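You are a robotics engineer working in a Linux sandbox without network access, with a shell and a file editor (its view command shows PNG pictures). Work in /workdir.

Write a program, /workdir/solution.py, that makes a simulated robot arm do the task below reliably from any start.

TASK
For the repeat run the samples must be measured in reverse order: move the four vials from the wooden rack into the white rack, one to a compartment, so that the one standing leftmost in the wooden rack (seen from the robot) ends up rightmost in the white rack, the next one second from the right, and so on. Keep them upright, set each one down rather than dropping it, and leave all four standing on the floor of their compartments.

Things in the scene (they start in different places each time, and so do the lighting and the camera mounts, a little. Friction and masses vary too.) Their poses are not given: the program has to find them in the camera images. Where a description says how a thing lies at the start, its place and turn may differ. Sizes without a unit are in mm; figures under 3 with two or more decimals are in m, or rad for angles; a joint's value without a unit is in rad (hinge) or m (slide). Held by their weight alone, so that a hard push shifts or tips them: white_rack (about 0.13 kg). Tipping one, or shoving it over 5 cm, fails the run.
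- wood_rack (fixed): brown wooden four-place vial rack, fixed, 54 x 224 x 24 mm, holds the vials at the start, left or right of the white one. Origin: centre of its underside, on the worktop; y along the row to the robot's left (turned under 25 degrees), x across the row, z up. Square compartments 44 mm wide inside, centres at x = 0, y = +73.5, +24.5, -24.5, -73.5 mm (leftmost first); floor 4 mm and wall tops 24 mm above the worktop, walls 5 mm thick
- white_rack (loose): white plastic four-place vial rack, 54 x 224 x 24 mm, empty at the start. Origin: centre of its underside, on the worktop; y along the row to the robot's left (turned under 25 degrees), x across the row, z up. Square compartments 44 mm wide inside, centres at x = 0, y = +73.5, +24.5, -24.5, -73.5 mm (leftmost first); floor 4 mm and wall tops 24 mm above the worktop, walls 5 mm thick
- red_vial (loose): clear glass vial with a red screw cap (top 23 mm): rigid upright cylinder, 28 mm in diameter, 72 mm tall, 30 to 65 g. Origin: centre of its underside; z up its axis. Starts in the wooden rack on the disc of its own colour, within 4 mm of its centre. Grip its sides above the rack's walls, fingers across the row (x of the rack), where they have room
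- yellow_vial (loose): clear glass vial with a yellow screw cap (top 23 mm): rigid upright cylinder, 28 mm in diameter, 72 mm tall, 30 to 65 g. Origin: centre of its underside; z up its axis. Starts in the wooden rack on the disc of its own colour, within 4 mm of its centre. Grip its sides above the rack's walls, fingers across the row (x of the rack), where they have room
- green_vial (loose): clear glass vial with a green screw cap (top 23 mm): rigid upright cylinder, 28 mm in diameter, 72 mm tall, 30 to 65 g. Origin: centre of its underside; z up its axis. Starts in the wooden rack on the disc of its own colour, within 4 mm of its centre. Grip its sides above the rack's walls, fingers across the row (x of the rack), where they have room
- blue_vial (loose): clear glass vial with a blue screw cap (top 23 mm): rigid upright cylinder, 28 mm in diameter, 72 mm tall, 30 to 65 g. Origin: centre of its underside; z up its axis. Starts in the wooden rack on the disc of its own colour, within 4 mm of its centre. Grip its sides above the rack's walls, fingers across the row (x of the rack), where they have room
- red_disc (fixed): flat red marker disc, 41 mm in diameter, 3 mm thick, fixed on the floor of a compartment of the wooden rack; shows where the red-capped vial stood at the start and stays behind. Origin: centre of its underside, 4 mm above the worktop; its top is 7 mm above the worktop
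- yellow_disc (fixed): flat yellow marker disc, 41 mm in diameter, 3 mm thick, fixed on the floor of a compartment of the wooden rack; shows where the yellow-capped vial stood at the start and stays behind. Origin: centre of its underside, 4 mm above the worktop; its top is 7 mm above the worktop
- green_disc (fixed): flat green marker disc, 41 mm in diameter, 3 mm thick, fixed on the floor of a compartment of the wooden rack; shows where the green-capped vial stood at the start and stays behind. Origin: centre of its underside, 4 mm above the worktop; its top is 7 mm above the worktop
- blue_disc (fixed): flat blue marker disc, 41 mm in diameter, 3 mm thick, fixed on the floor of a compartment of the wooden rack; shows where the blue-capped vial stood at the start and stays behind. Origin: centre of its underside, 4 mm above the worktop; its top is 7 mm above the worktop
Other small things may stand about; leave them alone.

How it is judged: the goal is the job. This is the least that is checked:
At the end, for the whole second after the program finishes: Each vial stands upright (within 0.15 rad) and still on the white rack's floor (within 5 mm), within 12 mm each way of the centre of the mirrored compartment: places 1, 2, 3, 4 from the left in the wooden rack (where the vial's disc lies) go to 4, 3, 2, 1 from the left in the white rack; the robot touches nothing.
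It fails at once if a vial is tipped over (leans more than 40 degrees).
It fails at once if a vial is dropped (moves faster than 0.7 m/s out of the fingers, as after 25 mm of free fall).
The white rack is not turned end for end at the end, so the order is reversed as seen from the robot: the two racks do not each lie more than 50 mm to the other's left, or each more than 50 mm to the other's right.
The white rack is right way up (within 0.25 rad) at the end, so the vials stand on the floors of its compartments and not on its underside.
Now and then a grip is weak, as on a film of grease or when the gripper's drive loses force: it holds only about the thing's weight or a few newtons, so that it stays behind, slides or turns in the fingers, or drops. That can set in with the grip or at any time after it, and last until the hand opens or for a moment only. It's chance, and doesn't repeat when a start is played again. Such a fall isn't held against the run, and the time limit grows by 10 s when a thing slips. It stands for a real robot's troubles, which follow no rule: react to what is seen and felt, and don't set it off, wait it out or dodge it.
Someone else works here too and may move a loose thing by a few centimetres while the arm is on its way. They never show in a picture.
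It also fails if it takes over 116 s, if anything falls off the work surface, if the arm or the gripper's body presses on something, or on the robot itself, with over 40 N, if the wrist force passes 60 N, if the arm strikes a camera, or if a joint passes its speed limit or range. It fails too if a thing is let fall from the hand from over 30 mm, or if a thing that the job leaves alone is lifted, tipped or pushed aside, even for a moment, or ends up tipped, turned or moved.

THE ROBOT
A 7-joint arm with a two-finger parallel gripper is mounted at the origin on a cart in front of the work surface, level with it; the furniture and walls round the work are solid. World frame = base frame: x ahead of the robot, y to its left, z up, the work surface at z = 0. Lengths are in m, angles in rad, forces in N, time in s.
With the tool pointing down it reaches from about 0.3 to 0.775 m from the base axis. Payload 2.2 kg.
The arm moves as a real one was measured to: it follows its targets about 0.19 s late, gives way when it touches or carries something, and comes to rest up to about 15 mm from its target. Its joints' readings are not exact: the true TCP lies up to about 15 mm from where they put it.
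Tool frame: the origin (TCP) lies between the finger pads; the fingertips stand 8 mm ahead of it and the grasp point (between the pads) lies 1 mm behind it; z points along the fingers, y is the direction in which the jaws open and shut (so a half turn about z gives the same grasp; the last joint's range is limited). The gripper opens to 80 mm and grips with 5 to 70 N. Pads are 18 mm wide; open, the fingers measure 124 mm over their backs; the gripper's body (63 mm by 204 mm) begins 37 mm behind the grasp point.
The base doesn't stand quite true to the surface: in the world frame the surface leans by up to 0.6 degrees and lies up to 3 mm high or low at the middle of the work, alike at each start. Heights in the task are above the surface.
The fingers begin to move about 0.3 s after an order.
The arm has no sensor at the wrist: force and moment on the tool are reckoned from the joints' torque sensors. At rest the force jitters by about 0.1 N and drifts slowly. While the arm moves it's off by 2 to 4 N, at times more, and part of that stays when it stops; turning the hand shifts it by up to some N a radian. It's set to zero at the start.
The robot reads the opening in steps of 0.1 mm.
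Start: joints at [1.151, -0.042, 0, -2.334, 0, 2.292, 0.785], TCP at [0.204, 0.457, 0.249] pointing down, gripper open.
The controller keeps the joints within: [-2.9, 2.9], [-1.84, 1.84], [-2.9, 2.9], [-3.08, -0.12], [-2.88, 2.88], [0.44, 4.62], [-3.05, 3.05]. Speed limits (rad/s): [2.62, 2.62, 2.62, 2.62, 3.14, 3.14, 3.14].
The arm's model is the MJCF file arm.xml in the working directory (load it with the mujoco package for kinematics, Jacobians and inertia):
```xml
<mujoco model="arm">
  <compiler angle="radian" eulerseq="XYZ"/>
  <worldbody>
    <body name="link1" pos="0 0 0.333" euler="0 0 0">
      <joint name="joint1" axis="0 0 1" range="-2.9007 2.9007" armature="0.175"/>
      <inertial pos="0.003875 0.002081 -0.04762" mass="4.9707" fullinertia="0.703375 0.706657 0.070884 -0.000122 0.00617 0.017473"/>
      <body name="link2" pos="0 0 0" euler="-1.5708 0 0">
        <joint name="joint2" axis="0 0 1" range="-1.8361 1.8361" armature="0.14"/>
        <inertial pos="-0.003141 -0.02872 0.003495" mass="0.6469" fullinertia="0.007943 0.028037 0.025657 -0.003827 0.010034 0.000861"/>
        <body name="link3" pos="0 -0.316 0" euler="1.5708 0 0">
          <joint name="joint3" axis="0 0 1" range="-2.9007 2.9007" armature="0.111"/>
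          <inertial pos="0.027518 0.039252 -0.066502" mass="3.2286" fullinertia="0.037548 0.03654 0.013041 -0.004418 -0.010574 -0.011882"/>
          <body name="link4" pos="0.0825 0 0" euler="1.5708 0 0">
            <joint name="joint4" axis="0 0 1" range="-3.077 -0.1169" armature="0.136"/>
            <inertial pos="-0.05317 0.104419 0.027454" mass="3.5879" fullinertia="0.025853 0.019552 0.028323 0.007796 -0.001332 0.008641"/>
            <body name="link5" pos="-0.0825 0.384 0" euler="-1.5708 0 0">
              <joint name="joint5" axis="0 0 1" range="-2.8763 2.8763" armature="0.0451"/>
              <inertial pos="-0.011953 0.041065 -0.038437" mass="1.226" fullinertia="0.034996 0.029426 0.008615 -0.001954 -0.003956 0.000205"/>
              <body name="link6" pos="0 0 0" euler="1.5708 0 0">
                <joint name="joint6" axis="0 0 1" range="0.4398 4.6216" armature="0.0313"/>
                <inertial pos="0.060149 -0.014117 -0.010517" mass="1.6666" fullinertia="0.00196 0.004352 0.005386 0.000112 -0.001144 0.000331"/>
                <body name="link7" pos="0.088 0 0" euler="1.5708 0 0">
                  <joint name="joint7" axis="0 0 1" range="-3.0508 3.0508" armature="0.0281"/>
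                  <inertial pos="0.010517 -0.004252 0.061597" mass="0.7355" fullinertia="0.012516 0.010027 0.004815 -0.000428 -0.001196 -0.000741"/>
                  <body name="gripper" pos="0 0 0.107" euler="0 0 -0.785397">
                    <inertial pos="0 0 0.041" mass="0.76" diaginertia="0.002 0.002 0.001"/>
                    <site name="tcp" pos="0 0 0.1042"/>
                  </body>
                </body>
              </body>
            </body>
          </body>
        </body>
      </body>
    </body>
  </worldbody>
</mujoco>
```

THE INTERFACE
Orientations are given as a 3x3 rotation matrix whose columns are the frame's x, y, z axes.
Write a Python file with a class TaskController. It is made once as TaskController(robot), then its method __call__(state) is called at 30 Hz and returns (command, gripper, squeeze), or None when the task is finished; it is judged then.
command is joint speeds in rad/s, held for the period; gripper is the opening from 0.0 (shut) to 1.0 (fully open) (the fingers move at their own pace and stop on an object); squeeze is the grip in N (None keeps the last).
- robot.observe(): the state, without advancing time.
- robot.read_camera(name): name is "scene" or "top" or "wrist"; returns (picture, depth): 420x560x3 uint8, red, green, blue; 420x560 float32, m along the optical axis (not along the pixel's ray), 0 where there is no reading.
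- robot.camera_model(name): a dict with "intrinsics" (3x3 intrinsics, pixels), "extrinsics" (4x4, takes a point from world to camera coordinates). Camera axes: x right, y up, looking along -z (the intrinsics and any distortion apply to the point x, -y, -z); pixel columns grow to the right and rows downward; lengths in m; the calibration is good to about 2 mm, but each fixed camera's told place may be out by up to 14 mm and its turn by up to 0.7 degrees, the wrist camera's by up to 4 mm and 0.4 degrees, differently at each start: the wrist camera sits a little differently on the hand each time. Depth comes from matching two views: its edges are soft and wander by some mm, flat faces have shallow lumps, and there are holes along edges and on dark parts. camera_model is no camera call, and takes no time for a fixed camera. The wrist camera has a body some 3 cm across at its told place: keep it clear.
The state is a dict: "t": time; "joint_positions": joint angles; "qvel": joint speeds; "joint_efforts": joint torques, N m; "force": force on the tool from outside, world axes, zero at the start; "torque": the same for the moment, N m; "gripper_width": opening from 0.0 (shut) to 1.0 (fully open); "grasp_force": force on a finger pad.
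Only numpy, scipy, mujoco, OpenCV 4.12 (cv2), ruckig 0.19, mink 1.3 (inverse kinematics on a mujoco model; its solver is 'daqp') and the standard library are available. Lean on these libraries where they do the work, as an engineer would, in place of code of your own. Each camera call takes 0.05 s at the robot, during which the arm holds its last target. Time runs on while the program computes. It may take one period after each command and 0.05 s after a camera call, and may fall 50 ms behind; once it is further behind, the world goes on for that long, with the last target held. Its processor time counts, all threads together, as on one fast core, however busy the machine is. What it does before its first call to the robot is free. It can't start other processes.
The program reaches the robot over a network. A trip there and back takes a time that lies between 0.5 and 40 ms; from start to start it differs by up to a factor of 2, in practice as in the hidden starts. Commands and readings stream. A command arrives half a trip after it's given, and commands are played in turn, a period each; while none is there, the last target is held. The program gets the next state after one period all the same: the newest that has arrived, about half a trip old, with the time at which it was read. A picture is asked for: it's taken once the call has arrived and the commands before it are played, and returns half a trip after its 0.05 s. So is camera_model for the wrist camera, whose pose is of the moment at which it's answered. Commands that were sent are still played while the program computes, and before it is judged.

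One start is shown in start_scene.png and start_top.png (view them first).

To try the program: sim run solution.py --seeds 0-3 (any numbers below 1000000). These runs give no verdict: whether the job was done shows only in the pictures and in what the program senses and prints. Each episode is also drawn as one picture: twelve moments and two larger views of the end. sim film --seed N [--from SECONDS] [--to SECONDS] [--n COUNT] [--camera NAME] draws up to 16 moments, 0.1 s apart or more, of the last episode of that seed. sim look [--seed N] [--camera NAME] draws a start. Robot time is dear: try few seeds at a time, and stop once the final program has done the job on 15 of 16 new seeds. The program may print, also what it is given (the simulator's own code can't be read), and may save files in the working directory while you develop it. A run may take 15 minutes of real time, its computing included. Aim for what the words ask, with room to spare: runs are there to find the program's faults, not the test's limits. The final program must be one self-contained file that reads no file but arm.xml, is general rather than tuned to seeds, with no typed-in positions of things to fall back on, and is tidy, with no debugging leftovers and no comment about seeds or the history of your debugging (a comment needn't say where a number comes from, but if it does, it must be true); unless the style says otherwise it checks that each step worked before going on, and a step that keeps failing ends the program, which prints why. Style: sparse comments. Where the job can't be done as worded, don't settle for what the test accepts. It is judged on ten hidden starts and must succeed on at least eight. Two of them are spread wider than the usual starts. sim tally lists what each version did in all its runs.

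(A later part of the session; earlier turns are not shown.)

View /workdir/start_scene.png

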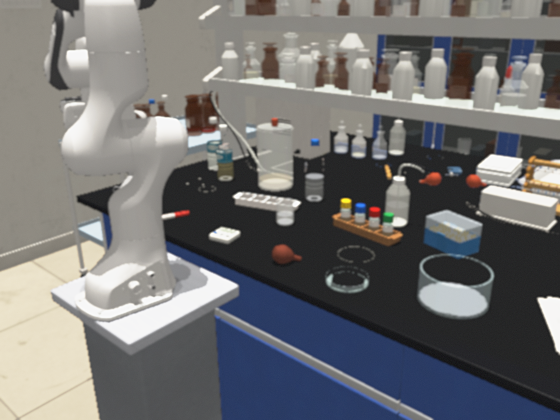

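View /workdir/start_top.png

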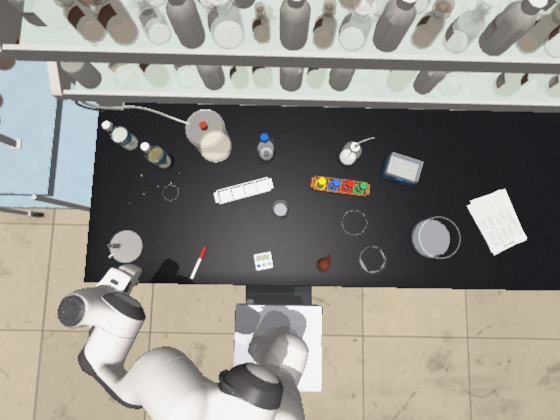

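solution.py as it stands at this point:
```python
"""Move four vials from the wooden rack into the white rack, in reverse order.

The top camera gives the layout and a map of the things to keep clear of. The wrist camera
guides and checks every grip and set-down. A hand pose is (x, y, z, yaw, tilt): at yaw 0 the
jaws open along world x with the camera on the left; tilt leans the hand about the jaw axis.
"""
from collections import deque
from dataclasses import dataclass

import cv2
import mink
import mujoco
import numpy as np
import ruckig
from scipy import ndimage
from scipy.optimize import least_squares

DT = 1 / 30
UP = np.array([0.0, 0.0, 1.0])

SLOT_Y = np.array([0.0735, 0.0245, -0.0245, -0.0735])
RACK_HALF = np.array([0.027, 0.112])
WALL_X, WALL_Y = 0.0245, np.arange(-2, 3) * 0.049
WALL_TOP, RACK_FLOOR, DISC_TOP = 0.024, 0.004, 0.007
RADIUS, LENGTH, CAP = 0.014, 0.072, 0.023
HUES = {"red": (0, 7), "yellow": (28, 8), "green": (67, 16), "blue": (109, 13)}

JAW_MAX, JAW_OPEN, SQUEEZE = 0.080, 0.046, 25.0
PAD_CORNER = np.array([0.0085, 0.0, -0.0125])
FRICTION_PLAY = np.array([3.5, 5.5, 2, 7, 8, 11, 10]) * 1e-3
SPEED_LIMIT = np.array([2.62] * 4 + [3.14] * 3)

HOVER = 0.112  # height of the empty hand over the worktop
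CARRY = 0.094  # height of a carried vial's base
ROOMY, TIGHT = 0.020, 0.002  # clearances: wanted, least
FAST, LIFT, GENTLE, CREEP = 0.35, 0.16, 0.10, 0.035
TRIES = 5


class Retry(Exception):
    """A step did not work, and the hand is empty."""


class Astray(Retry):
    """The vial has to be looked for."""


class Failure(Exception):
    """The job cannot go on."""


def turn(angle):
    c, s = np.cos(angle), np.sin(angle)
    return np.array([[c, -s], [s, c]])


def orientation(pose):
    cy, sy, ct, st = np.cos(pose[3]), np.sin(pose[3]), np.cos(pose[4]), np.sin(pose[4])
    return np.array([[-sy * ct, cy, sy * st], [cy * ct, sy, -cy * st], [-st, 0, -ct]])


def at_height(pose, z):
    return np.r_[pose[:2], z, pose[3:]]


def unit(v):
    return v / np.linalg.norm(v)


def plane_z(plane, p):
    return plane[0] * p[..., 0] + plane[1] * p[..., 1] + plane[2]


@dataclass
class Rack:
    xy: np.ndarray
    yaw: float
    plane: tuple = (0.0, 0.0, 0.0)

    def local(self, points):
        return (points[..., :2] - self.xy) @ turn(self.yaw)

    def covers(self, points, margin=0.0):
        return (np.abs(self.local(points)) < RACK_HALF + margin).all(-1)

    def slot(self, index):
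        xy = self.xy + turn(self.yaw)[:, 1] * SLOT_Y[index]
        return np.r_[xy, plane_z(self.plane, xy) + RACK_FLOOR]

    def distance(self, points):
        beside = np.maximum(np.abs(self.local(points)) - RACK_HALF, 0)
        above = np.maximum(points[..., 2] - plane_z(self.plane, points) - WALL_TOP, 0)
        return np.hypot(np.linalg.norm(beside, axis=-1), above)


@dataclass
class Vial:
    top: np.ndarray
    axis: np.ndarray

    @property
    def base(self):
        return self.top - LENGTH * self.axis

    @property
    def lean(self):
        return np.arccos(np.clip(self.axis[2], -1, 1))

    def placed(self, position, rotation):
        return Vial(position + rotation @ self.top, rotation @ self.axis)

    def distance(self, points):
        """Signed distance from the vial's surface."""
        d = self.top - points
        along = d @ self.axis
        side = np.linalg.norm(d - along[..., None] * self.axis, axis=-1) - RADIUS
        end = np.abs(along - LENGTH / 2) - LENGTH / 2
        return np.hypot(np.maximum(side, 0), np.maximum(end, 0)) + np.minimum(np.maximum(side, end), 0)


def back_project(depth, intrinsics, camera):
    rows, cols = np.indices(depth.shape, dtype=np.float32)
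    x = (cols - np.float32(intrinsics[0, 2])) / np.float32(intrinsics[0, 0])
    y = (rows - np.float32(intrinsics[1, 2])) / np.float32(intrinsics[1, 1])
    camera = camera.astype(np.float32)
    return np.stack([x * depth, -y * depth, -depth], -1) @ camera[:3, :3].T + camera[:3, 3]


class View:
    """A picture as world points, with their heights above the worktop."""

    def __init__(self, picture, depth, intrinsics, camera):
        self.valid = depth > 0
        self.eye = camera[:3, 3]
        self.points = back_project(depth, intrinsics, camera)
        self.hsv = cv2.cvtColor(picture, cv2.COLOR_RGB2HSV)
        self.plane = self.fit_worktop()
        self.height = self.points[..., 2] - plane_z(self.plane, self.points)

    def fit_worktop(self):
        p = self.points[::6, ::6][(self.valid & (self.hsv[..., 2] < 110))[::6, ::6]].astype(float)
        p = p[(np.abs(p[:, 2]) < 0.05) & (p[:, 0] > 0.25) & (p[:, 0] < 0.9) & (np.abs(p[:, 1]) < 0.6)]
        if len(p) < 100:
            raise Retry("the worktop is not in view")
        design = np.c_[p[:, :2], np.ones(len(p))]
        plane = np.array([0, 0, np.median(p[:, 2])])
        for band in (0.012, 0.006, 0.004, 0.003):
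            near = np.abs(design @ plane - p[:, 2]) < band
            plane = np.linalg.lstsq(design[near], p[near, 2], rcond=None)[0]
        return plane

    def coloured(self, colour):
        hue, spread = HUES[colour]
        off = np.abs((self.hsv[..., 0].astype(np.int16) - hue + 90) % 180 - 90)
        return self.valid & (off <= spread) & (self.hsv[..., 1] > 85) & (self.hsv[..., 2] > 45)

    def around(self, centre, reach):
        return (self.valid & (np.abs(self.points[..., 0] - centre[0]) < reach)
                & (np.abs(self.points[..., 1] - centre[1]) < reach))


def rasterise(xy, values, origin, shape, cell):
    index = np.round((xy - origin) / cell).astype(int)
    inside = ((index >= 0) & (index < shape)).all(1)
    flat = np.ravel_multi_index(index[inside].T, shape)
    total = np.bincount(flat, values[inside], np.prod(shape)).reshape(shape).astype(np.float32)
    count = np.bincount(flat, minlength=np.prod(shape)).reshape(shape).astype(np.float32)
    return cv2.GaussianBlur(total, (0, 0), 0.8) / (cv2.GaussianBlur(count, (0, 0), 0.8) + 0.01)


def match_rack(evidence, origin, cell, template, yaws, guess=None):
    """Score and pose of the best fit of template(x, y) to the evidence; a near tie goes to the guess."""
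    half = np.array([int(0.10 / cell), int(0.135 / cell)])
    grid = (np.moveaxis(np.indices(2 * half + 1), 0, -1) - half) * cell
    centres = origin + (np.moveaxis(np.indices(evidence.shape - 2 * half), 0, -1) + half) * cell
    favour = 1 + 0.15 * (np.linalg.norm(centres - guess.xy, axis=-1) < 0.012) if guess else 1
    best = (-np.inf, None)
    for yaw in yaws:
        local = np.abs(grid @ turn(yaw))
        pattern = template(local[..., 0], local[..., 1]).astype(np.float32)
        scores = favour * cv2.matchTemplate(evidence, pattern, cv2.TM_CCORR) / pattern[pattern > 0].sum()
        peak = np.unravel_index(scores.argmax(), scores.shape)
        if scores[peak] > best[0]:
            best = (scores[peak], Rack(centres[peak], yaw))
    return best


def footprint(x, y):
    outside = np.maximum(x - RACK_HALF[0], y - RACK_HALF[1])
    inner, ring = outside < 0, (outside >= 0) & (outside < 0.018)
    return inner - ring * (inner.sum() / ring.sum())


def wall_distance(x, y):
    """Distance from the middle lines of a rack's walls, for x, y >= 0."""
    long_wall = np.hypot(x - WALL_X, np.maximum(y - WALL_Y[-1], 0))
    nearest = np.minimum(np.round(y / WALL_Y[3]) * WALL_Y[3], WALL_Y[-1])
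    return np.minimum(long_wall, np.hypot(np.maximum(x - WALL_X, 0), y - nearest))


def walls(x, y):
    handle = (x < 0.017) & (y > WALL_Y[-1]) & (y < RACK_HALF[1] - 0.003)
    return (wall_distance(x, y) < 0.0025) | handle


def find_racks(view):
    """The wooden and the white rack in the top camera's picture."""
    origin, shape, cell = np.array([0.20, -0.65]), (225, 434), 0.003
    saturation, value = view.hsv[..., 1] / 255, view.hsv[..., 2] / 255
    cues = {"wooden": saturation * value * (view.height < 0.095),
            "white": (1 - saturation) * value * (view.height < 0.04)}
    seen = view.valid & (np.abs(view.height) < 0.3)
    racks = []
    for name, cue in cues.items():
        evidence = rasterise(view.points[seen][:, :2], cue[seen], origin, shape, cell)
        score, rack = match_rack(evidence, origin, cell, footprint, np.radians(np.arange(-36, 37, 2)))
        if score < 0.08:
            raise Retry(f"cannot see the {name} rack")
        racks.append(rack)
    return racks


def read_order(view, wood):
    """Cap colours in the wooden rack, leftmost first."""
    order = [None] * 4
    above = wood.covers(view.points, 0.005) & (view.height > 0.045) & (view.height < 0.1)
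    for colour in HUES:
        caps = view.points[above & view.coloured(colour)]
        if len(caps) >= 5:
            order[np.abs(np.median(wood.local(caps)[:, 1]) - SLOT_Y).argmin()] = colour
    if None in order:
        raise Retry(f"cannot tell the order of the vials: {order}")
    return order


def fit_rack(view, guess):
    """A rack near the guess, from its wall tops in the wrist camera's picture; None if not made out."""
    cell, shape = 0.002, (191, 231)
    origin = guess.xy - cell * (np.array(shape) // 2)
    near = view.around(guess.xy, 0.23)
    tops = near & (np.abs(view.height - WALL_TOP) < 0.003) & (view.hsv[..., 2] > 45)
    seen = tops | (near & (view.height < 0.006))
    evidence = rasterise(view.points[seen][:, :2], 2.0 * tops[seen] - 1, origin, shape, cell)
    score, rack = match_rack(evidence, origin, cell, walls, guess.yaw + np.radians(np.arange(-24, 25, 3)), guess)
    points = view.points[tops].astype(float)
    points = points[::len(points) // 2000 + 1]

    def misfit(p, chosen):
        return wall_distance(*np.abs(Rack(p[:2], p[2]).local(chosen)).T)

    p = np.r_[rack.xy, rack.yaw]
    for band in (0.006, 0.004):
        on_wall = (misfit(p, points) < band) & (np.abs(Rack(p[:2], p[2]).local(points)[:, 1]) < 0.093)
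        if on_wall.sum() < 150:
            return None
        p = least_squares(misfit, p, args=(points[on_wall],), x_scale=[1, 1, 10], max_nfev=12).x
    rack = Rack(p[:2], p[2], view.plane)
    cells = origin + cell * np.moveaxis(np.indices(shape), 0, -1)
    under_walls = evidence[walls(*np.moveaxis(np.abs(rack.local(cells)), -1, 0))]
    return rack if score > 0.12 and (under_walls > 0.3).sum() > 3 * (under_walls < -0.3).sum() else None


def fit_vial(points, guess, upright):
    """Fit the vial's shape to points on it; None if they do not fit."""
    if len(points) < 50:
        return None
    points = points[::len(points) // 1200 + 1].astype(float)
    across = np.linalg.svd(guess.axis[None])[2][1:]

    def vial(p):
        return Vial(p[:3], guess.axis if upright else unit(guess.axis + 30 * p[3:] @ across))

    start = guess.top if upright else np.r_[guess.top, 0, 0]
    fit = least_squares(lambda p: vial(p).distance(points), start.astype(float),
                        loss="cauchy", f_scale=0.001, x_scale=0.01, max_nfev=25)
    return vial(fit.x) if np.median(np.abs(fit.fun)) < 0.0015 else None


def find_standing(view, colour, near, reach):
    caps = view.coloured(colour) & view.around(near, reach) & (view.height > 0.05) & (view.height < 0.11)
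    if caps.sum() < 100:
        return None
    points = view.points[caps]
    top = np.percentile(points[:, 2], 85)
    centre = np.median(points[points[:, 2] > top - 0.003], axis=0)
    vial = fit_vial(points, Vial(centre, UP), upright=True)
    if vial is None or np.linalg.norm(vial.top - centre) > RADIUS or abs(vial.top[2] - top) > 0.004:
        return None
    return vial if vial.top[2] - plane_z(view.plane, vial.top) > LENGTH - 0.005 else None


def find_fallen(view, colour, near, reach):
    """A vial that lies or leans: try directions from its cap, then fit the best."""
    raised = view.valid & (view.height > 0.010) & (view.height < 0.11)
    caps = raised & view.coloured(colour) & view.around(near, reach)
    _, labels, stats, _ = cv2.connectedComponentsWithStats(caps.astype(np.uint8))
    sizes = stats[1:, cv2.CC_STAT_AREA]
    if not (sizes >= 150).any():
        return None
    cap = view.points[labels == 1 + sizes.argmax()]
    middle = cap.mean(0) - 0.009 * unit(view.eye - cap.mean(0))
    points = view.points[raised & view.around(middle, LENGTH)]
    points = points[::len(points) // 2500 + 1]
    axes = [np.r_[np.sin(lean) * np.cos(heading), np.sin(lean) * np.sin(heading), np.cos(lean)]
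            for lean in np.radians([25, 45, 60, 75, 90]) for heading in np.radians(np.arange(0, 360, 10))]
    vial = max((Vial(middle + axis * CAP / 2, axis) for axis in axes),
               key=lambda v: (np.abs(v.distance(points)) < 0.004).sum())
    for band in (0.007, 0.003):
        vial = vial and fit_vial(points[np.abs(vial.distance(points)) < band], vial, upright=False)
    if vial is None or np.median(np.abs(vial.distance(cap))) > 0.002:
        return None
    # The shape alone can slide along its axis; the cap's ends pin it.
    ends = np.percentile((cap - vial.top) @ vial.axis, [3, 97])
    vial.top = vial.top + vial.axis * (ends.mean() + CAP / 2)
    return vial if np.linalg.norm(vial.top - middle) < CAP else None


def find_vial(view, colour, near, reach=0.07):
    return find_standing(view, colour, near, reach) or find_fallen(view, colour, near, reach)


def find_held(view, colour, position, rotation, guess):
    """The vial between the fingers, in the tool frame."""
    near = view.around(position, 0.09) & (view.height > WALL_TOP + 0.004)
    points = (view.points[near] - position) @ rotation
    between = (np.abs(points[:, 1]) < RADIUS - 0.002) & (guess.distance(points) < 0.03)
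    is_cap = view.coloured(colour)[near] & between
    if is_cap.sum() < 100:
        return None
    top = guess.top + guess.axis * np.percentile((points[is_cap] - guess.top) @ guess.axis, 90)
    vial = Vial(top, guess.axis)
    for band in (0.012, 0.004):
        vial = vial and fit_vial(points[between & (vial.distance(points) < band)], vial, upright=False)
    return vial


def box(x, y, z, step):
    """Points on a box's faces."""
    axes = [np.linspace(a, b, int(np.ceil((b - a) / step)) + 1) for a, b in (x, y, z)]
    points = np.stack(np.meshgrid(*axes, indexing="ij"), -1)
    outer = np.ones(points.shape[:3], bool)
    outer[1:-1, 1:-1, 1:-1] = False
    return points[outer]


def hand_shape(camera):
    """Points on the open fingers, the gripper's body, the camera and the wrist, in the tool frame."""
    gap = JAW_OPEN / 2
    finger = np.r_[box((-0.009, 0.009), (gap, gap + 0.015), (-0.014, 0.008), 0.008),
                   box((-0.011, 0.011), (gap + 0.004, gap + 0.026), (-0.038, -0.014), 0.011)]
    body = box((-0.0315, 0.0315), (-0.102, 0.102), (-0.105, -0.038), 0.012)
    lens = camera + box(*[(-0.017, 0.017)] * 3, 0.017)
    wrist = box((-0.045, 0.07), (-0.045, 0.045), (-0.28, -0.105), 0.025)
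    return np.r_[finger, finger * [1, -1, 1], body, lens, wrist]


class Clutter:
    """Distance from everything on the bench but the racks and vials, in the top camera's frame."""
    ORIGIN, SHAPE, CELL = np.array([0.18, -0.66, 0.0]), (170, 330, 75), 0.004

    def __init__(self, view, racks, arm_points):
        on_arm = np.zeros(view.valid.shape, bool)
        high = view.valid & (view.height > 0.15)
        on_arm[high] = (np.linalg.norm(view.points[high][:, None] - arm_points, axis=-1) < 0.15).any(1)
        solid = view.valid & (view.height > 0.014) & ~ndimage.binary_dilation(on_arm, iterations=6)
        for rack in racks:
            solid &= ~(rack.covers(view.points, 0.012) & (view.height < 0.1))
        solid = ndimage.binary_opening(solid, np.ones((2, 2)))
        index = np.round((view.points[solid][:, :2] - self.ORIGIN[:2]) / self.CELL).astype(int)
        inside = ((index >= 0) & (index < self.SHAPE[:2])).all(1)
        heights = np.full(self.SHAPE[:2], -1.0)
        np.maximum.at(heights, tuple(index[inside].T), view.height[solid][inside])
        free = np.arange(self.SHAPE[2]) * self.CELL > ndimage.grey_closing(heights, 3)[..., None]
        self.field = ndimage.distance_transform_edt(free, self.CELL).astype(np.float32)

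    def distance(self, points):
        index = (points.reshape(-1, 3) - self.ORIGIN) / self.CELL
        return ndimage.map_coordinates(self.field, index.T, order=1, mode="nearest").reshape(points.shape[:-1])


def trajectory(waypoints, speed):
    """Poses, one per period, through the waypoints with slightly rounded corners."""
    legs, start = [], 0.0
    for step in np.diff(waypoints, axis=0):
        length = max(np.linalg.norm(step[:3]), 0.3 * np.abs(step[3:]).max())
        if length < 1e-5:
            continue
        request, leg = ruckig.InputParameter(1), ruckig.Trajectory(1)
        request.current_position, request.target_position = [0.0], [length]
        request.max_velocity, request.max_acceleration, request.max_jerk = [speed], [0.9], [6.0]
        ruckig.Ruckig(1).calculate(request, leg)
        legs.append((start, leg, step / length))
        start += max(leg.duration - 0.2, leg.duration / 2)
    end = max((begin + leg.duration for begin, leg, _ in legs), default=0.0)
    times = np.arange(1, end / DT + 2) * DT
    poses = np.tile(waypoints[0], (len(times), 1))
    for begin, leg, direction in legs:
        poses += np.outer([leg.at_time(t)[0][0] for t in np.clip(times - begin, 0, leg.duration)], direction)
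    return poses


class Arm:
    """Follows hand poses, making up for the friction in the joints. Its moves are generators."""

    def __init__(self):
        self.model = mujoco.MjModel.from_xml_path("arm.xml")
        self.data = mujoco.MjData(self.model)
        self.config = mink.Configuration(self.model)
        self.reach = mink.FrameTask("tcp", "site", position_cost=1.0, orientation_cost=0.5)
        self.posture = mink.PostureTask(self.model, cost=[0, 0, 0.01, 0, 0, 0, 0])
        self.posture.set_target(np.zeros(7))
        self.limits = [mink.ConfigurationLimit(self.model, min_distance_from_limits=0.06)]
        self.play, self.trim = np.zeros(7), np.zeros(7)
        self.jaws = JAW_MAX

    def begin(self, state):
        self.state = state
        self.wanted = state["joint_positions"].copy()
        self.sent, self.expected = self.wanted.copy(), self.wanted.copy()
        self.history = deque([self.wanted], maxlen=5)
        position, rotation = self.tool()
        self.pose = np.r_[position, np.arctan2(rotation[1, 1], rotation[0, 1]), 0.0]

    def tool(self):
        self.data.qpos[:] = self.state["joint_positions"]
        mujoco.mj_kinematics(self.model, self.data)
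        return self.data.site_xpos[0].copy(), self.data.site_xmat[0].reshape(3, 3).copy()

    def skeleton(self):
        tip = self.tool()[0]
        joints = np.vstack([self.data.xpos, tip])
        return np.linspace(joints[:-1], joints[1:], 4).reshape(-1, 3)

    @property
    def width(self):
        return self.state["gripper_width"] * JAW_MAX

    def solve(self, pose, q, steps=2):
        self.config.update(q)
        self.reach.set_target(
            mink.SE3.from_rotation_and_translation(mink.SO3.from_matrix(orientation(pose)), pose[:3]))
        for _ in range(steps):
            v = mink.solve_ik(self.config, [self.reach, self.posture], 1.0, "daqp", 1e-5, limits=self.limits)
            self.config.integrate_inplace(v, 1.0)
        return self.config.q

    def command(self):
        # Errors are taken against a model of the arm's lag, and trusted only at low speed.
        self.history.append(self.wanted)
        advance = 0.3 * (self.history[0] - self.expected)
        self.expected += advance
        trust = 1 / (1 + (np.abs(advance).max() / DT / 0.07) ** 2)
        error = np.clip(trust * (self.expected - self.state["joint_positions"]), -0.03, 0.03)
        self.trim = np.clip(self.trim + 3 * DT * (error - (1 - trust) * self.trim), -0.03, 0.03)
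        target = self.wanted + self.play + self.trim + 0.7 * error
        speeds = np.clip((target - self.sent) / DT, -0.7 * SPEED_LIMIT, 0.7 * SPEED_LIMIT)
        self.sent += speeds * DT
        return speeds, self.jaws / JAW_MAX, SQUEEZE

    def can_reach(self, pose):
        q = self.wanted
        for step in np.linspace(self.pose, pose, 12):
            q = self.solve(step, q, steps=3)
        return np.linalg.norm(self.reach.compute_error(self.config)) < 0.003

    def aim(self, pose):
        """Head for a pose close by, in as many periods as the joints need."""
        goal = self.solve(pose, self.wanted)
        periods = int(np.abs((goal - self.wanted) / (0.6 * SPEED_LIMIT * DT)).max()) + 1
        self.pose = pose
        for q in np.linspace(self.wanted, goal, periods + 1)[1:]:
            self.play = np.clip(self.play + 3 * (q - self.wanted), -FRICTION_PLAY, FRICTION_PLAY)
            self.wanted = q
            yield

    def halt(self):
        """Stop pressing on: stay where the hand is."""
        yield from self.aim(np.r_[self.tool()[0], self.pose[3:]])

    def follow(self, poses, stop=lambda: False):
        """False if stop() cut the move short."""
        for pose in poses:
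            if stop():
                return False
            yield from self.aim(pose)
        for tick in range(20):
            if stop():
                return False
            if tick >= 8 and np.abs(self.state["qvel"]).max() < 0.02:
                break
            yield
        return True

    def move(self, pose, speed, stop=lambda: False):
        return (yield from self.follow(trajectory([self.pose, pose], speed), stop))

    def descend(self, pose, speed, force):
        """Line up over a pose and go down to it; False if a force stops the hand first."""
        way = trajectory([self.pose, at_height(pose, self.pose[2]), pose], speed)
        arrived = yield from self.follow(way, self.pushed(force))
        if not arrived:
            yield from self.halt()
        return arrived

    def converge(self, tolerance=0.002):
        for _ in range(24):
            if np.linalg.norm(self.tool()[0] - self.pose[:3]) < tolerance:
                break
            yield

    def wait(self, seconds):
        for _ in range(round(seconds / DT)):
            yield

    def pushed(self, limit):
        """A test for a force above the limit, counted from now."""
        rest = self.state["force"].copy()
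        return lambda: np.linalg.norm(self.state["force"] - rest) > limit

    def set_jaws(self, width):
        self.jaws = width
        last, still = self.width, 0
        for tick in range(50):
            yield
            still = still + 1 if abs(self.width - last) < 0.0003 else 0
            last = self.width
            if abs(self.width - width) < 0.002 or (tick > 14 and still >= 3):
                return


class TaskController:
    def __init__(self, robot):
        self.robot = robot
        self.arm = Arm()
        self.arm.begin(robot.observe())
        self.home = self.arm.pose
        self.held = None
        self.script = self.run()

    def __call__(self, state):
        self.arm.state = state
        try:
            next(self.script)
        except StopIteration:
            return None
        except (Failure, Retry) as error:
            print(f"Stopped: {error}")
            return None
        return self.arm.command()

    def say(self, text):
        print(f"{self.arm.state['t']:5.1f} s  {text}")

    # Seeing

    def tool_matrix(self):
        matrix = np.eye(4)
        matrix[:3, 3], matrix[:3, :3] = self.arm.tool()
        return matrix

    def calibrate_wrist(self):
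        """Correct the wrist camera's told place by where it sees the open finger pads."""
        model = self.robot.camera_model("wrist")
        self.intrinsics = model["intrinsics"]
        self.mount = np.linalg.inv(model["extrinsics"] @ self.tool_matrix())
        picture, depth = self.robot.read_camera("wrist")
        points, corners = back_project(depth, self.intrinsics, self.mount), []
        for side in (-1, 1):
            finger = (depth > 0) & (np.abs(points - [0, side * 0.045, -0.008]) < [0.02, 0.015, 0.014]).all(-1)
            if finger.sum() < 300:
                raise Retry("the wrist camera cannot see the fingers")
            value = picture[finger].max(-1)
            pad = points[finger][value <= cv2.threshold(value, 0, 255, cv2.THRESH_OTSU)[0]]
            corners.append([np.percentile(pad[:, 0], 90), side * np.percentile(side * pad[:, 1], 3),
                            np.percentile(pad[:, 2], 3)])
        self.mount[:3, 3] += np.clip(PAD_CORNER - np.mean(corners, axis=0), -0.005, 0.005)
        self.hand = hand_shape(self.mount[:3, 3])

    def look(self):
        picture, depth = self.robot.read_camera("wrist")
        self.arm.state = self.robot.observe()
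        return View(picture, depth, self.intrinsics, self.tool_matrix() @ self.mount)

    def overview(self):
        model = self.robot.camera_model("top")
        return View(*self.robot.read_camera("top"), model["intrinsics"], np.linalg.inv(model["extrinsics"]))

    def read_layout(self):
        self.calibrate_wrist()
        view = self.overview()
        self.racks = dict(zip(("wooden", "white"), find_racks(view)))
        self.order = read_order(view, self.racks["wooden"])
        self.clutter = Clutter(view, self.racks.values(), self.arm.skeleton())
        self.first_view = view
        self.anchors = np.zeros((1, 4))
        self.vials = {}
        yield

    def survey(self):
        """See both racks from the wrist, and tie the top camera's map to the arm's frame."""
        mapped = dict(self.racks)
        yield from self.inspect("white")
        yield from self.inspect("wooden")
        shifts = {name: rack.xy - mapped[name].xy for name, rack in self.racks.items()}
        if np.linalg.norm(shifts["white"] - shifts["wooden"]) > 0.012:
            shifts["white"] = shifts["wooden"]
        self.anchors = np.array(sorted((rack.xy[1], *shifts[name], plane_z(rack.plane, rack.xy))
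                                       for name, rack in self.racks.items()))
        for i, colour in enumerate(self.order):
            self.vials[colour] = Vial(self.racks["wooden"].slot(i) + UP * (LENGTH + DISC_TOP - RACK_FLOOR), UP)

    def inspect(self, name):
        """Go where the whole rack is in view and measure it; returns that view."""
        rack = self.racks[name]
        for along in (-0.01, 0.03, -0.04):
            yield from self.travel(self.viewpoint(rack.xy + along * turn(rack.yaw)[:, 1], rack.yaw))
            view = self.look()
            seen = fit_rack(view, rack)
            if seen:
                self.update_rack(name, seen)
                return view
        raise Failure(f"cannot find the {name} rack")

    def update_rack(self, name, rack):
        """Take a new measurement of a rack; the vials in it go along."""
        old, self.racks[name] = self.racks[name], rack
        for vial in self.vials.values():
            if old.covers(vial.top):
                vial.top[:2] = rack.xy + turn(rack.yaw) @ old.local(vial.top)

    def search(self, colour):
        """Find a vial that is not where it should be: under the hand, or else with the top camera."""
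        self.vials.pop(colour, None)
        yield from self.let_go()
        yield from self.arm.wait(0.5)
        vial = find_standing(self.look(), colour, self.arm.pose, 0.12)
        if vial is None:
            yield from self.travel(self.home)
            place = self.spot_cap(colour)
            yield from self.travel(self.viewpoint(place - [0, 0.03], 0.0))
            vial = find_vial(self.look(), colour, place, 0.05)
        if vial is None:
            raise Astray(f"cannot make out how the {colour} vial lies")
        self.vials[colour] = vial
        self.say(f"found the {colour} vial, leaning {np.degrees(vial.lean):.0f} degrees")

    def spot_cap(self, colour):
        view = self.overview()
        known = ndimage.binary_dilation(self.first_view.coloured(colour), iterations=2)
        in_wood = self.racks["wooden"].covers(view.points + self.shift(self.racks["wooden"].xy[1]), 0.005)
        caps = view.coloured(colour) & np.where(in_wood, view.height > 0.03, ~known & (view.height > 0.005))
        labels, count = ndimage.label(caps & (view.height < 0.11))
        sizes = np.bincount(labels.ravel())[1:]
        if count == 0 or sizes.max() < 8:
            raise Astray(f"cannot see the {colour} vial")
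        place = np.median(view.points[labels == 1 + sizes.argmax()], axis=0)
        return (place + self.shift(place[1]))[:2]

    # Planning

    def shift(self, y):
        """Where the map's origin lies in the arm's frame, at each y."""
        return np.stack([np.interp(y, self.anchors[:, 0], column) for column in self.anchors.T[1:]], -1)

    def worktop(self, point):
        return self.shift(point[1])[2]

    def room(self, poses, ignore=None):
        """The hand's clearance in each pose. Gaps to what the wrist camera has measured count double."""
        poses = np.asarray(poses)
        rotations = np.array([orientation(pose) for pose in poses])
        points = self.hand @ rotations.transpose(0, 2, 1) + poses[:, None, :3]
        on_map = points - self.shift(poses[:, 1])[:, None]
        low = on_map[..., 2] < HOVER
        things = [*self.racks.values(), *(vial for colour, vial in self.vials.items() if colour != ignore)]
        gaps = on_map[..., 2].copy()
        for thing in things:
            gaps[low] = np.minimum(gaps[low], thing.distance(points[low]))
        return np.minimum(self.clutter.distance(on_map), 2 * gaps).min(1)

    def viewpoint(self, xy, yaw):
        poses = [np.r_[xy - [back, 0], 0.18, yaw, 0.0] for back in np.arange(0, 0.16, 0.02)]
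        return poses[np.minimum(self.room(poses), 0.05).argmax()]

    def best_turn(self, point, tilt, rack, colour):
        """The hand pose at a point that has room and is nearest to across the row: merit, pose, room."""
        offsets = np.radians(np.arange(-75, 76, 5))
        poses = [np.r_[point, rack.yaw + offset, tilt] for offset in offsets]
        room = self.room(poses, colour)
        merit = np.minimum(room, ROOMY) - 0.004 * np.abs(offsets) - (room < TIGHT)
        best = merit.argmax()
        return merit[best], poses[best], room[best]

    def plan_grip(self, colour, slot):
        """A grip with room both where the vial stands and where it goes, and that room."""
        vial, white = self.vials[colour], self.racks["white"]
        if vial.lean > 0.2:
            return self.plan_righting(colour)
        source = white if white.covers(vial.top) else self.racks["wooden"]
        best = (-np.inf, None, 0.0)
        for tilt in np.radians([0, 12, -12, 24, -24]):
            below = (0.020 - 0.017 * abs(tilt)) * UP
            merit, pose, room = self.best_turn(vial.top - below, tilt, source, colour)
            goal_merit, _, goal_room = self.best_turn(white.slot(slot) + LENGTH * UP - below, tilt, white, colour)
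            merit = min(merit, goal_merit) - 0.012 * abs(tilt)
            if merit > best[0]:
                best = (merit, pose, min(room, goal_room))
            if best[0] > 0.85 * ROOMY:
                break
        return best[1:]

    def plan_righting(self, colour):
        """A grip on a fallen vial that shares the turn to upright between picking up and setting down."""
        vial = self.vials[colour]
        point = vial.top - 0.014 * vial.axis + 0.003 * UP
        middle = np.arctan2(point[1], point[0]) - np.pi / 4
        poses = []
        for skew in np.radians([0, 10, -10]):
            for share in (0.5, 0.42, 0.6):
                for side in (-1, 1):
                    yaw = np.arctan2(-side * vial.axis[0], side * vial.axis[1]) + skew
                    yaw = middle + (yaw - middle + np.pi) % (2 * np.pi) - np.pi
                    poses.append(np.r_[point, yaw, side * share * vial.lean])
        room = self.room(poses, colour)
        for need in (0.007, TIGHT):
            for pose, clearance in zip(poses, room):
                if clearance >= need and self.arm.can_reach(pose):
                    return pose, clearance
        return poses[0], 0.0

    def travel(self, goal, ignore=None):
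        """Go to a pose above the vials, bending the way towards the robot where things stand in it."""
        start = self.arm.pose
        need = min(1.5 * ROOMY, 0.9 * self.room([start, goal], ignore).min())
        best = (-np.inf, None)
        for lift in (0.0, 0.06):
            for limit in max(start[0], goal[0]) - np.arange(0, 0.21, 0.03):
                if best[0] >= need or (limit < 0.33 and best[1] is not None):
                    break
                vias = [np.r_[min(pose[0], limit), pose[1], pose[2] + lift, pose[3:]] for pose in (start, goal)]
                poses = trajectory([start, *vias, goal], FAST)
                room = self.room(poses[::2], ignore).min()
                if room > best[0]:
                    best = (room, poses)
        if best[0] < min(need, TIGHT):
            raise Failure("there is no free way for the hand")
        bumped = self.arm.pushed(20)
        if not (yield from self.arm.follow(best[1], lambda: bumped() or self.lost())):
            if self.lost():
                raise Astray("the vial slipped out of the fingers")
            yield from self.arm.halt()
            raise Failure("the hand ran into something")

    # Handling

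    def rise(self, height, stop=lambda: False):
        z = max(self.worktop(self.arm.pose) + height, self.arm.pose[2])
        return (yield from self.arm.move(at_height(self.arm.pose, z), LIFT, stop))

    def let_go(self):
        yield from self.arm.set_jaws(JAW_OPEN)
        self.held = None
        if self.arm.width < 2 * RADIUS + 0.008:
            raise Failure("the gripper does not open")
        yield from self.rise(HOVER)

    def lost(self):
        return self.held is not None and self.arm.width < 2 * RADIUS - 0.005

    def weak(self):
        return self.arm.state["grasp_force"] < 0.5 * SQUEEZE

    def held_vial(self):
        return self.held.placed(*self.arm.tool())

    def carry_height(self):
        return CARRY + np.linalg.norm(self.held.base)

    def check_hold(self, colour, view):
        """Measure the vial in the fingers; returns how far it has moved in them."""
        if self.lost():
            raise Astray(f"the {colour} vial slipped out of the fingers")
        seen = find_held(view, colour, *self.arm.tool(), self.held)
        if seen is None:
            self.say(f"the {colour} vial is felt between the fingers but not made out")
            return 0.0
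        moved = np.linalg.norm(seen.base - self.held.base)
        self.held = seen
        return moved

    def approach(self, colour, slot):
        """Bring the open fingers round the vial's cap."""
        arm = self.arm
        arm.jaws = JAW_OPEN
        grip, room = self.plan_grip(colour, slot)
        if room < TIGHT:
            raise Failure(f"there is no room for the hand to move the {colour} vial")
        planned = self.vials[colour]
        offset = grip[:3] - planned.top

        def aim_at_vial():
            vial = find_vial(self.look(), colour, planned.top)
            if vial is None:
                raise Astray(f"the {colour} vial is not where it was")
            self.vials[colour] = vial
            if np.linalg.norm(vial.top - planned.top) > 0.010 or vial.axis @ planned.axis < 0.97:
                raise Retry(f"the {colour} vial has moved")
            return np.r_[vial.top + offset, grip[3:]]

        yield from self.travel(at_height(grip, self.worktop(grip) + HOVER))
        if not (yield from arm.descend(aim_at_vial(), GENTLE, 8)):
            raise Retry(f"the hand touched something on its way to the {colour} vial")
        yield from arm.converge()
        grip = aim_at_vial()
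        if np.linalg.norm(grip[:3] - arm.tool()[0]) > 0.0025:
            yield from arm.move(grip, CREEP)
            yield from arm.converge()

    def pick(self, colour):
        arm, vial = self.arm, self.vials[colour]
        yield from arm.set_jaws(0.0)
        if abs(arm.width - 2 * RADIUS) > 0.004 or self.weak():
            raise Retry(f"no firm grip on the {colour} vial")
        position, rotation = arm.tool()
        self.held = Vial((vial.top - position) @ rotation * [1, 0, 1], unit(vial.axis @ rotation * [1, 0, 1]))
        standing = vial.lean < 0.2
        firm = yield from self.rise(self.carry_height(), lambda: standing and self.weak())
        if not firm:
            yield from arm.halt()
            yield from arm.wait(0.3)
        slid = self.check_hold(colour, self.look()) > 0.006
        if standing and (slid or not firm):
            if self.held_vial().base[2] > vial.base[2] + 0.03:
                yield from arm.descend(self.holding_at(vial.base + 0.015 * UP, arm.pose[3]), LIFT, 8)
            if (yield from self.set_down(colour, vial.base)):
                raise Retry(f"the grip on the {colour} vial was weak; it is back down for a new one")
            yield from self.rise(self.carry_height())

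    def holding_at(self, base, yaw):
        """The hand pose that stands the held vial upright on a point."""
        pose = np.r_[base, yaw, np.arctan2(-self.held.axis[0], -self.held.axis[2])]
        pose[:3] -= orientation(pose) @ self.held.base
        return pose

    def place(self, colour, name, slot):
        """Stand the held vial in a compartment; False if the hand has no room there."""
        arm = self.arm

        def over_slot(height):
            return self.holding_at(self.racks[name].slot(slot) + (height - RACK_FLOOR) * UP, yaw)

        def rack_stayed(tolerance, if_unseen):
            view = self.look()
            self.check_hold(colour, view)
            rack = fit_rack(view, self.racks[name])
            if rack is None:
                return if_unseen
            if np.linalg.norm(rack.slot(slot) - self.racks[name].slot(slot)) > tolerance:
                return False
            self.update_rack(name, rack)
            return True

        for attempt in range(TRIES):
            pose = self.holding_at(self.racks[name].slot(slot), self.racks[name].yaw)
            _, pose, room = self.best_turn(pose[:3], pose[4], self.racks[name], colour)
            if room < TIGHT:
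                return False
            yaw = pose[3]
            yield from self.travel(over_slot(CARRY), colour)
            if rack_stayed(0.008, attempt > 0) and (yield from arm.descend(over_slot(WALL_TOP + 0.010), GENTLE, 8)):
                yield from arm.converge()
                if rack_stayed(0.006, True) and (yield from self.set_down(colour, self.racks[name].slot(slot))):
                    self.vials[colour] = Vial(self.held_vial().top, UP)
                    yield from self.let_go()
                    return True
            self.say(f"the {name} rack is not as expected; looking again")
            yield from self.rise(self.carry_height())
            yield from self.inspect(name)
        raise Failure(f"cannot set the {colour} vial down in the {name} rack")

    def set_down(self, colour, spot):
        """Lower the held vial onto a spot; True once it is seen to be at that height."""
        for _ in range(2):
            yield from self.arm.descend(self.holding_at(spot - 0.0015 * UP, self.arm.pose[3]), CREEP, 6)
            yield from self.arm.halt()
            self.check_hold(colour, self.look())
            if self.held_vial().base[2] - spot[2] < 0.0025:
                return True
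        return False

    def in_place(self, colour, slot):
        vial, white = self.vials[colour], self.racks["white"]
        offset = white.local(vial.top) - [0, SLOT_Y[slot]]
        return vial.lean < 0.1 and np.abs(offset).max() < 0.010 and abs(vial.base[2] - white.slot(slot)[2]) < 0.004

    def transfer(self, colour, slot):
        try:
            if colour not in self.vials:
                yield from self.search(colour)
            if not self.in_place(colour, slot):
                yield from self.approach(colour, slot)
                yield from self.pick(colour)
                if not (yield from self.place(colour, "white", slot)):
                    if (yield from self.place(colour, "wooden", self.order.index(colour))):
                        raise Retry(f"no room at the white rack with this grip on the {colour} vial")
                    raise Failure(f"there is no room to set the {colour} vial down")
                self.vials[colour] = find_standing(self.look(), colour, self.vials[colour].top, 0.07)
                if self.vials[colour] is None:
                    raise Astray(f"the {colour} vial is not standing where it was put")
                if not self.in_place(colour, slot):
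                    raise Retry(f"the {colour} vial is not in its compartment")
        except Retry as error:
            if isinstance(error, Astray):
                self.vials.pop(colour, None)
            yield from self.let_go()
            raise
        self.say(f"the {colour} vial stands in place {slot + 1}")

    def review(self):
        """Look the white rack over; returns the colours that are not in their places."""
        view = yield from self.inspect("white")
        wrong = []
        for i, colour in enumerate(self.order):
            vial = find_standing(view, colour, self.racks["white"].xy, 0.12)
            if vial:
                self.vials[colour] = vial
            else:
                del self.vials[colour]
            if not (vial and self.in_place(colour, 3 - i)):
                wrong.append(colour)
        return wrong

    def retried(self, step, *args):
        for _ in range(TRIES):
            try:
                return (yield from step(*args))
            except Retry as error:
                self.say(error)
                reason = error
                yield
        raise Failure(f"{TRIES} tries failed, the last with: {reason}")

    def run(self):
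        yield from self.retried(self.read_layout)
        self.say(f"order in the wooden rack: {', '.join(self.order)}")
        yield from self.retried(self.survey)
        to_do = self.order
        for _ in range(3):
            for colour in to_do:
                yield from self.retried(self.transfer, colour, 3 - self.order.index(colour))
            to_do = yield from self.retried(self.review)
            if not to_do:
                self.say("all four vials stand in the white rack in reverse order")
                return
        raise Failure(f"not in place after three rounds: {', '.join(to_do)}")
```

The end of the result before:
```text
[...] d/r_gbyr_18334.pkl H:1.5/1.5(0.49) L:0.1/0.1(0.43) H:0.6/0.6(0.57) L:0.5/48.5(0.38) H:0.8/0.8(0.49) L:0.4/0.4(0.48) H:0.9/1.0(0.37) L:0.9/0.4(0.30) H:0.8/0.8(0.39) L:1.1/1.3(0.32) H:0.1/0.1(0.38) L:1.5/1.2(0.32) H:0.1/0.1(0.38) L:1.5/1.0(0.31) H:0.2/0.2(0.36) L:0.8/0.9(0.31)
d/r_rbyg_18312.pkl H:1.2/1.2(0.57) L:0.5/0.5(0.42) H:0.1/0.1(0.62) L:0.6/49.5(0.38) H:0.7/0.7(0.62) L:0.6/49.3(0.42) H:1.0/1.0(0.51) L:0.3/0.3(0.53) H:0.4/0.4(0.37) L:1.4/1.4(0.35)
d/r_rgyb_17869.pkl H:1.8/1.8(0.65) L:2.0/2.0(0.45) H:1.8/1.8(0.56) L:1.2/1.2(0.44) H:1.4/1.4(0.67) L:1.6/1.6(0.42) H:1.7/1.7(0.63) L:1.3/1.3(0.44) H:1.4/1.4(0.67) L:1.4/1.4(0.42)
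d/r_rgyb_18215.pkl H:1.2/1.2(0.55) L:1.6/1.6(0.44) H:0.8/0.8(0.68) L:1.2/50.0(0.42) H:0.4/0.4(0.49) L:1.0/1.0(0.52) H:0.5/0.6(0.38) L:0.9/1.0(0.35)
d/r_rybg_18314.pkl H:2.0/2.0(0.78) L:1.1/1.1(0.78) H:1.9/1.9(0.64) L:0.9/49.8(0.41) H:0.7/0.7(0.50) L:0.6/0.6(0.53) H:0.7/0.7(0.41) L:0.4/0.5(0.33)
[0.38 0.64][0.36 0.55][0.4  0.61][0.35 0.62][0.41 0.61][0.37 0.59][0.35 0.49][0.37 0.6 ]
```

```bash
cd /workdir; sed -i 's/raise Retry("the worktop is not in view")/raise Failure("the worktop is not in view")/' solution.py; cat solution.py tail.py > dev.py; sim run dev.py --seeds 4,5,8,9,10,11 2>&1 | grep -v "stands in place"
```

```text
seed 4: ran (80.01 s, 2.89 s of it while the program computed)
  peaks (forces smoothed over 0.04 s; joint_speed as a share of its limit): {'wrist_N': 6.51, 'joint_speed': 0.35}
  printed:
      1.1 s  order in the wooden rack: blue, green, yellow, red
     33.1 s  the grip on the green vial was weak; it is back down for a new one
     45.8 s    plan yellow yaw -18 tilt 24 room 21
     78.3 s  all four vials stand in the white rack in reverse order
    d/r_bgyr_18778.pkl [[-260.9, 15.6, -6.9, 11.8], [298.5, 12.6, -2.5, 6.6]] [[0.1, 2.0, 0.1], [1.2, 1.0, 0.3], [1.0, 1.7, -0.2], [0.8, 0.8, 0.1], [-0.0, 0.7, -0.1]] [[-1.0, 2.0], [2.0, 1.0], [-0.0, 2.0], [0.0, 3.0]]
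seed 5: ran (75.23 s, 2.92 s of it while the program computed)
  peaks (forces smoothed over 0.04 s; joint_speed as a share of its limit): {'wrist_N': 6.69, 'joint_speed': 0.26}
  printed:
      1.2 s  order in the wooden rack: green, blue, yellow, red
     26.9 s  the grip on the blue vial was weak; it is back down for a new one
     73.5 s  all four vials stand in the white rack in reverse order
    d/r_gbyr_18770.pkl [[-238.4, 6.5, -2.4, 10.6], [323.9, 3.4, 1.9, 6.5]] [[0.9, -0.1, 0.2], [1.0, -0.3, 0.1], [1.1, 0.5, 0.4], [0.2, -0.0, 0.3], [0.9, -0.7, 0.2]] [[1.0, -1.0], [1.0, 0.0], [-0.0, -1.0], [-0.0, 2.0]]
seed 8: ran (68.55 s, 2.98 s of it while the program computed)
  peaks (forces smoothed over 0.04 s; joint_speed as a share of its limit): {'wrist_N': 3.62, 'joint_speed': 0.33}; upsets: ['white_rack was moved 16 mm at 3.6 s']
  printed:
      1.2 s  order in the wooden rack: red, yellow, green, blue
      7.0 s    plan red yaw 14 tilt 0 room 20
     66.8 s  all four vials stand in the white rack in reverse order
    d/r_rygb_18763.pkl [[-177.4, 5.8, 8.2, 10.3], [177.2, 5.8, 8.2, 7.6]] [[1.2, 1.3, -0.0], [0.5, 1.8, 0.2], [0.6, 1.6, 0.2], [0.5, 0.1, -0.1]] [[0.0, 1.0], [-0.0, 2.0], [1.0, 2.0], [1.0, 2.0]]
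seed 9: ran (83.16 s, 3.12 s of it while the program computed)
  peaks (forces smoothed over 0.04 s; joint_speed as a share of its limit): {'wrist_N': 4.2, 'joint_speed': 0.42}; upsets: ['white_rack was moved 22 mm at 2.7 s']
  printed:
      1.2 s  order in the wooden rack: red, green, blue, yellow
     28.0 s  the grip on the green vial was weak; it is back down for a new one
     39.9 s    plan blue yaw 53 tilt 12 room 22
     56.5 s    plan yellow yaw -12 tilt -12 room 19
     80.3 s  found the red vial, leaning 0 degrees
     81.6 s  all four vials stand in the white rack in reverse order
    d/r_rgby_18785.pkl [[-235.7, -9.3, -5.7, 12.0], [204.4, -9.3, -5.7, 8.0]] [[0.2, -0.5, -0.1], [-1.1, -0.3, 0.2], [0.2, 0.2, -0.1], [0.6, 0.7, -0.1], [1.0, -0.1, 0.0]] [[1.0, -1.0], [1.0, -1.0], [1.0, 0.0], [2.0, 0.0]]
seed 10: ran (73.88 s, 2.48 s of it while the program computed)
  peaks (forces smoothed over 0.04 s; joint_speed as a share of its limit): {'wrist_N': 4.99, 'joint_speed': 0.39}
  printed:
      1.1 s  order in the wooden rack: blue, yellow, red, green
     44.8 s  the grip on the red vial was weak; it is back down for a new one
     72.3 s  all four vials stand in the white rack in reverse order
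    d/r_byrg_18847.pkl [[-297.6, 5.9, -4.6, 10.8], [265.4, 3.3, -5.6, 6.6]] [[-0.3, 0.7, 0.4], [0.7, 1.9, 0.2], [-1.5, 1.0, 0.2], [0.9, 1.8, 0.3], [1.2, 1.3, 0.6]] [[0.0, 1.0], [2.0, 1.0], [2.0, 1.0], [2.0, 2.0]]
seed 11: ran (77.12 s, 2.52 s of it while the program computed)
  peaks (forces smoothed over 0.04 s; joint_speed as a share of its limit): {'wrist_N': 3.82, 'joint_speed': 0.41}
  printed:
      1.1 s  order in the wooden rack: blue, red, green, yellow
      7.2 s    plan blue yaw -51 tilt -12 room 21
     14.6 s  the grip on the blue vial was weak; it is back down for a new one
     14.7 s    plan blue yaw -51 tilt -12 room 22
     75.6 s  all four vials stand in the white rack in reverse order
    d/r_brgy_18861.pkl [[-267.7, 18.7, -1.7, 11.3], [218.7, 21.0, 1.7, 8.7]] [[-1.0, 1.1, 0.3], [0.8, 0.5, -0.6], [1.6, 0.5, -0.2], [1.7, 0.7, -0.6], [2.1, 0.4, -0.4]] [[0.0, -0.0], [0.0, 1.0], [0.0, 1.0], [-1.0, 3.0]]
seed 4 drawn, picture: /workdir/pics/film_21_4.png
seed 5 drawn, picture: /workdir/pics/film_21_5.png
seed 8 drawn, picture: /workdir/pics/film_21_8.png
seed 9 drawn, picture: /workdir/pics/film_21_9.png
seed 10 drawn, picture: /workdir/pics/film_21_10.png
seed 11 drawn, picture: /workdir/pics/film_21_11.png
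6 run
```

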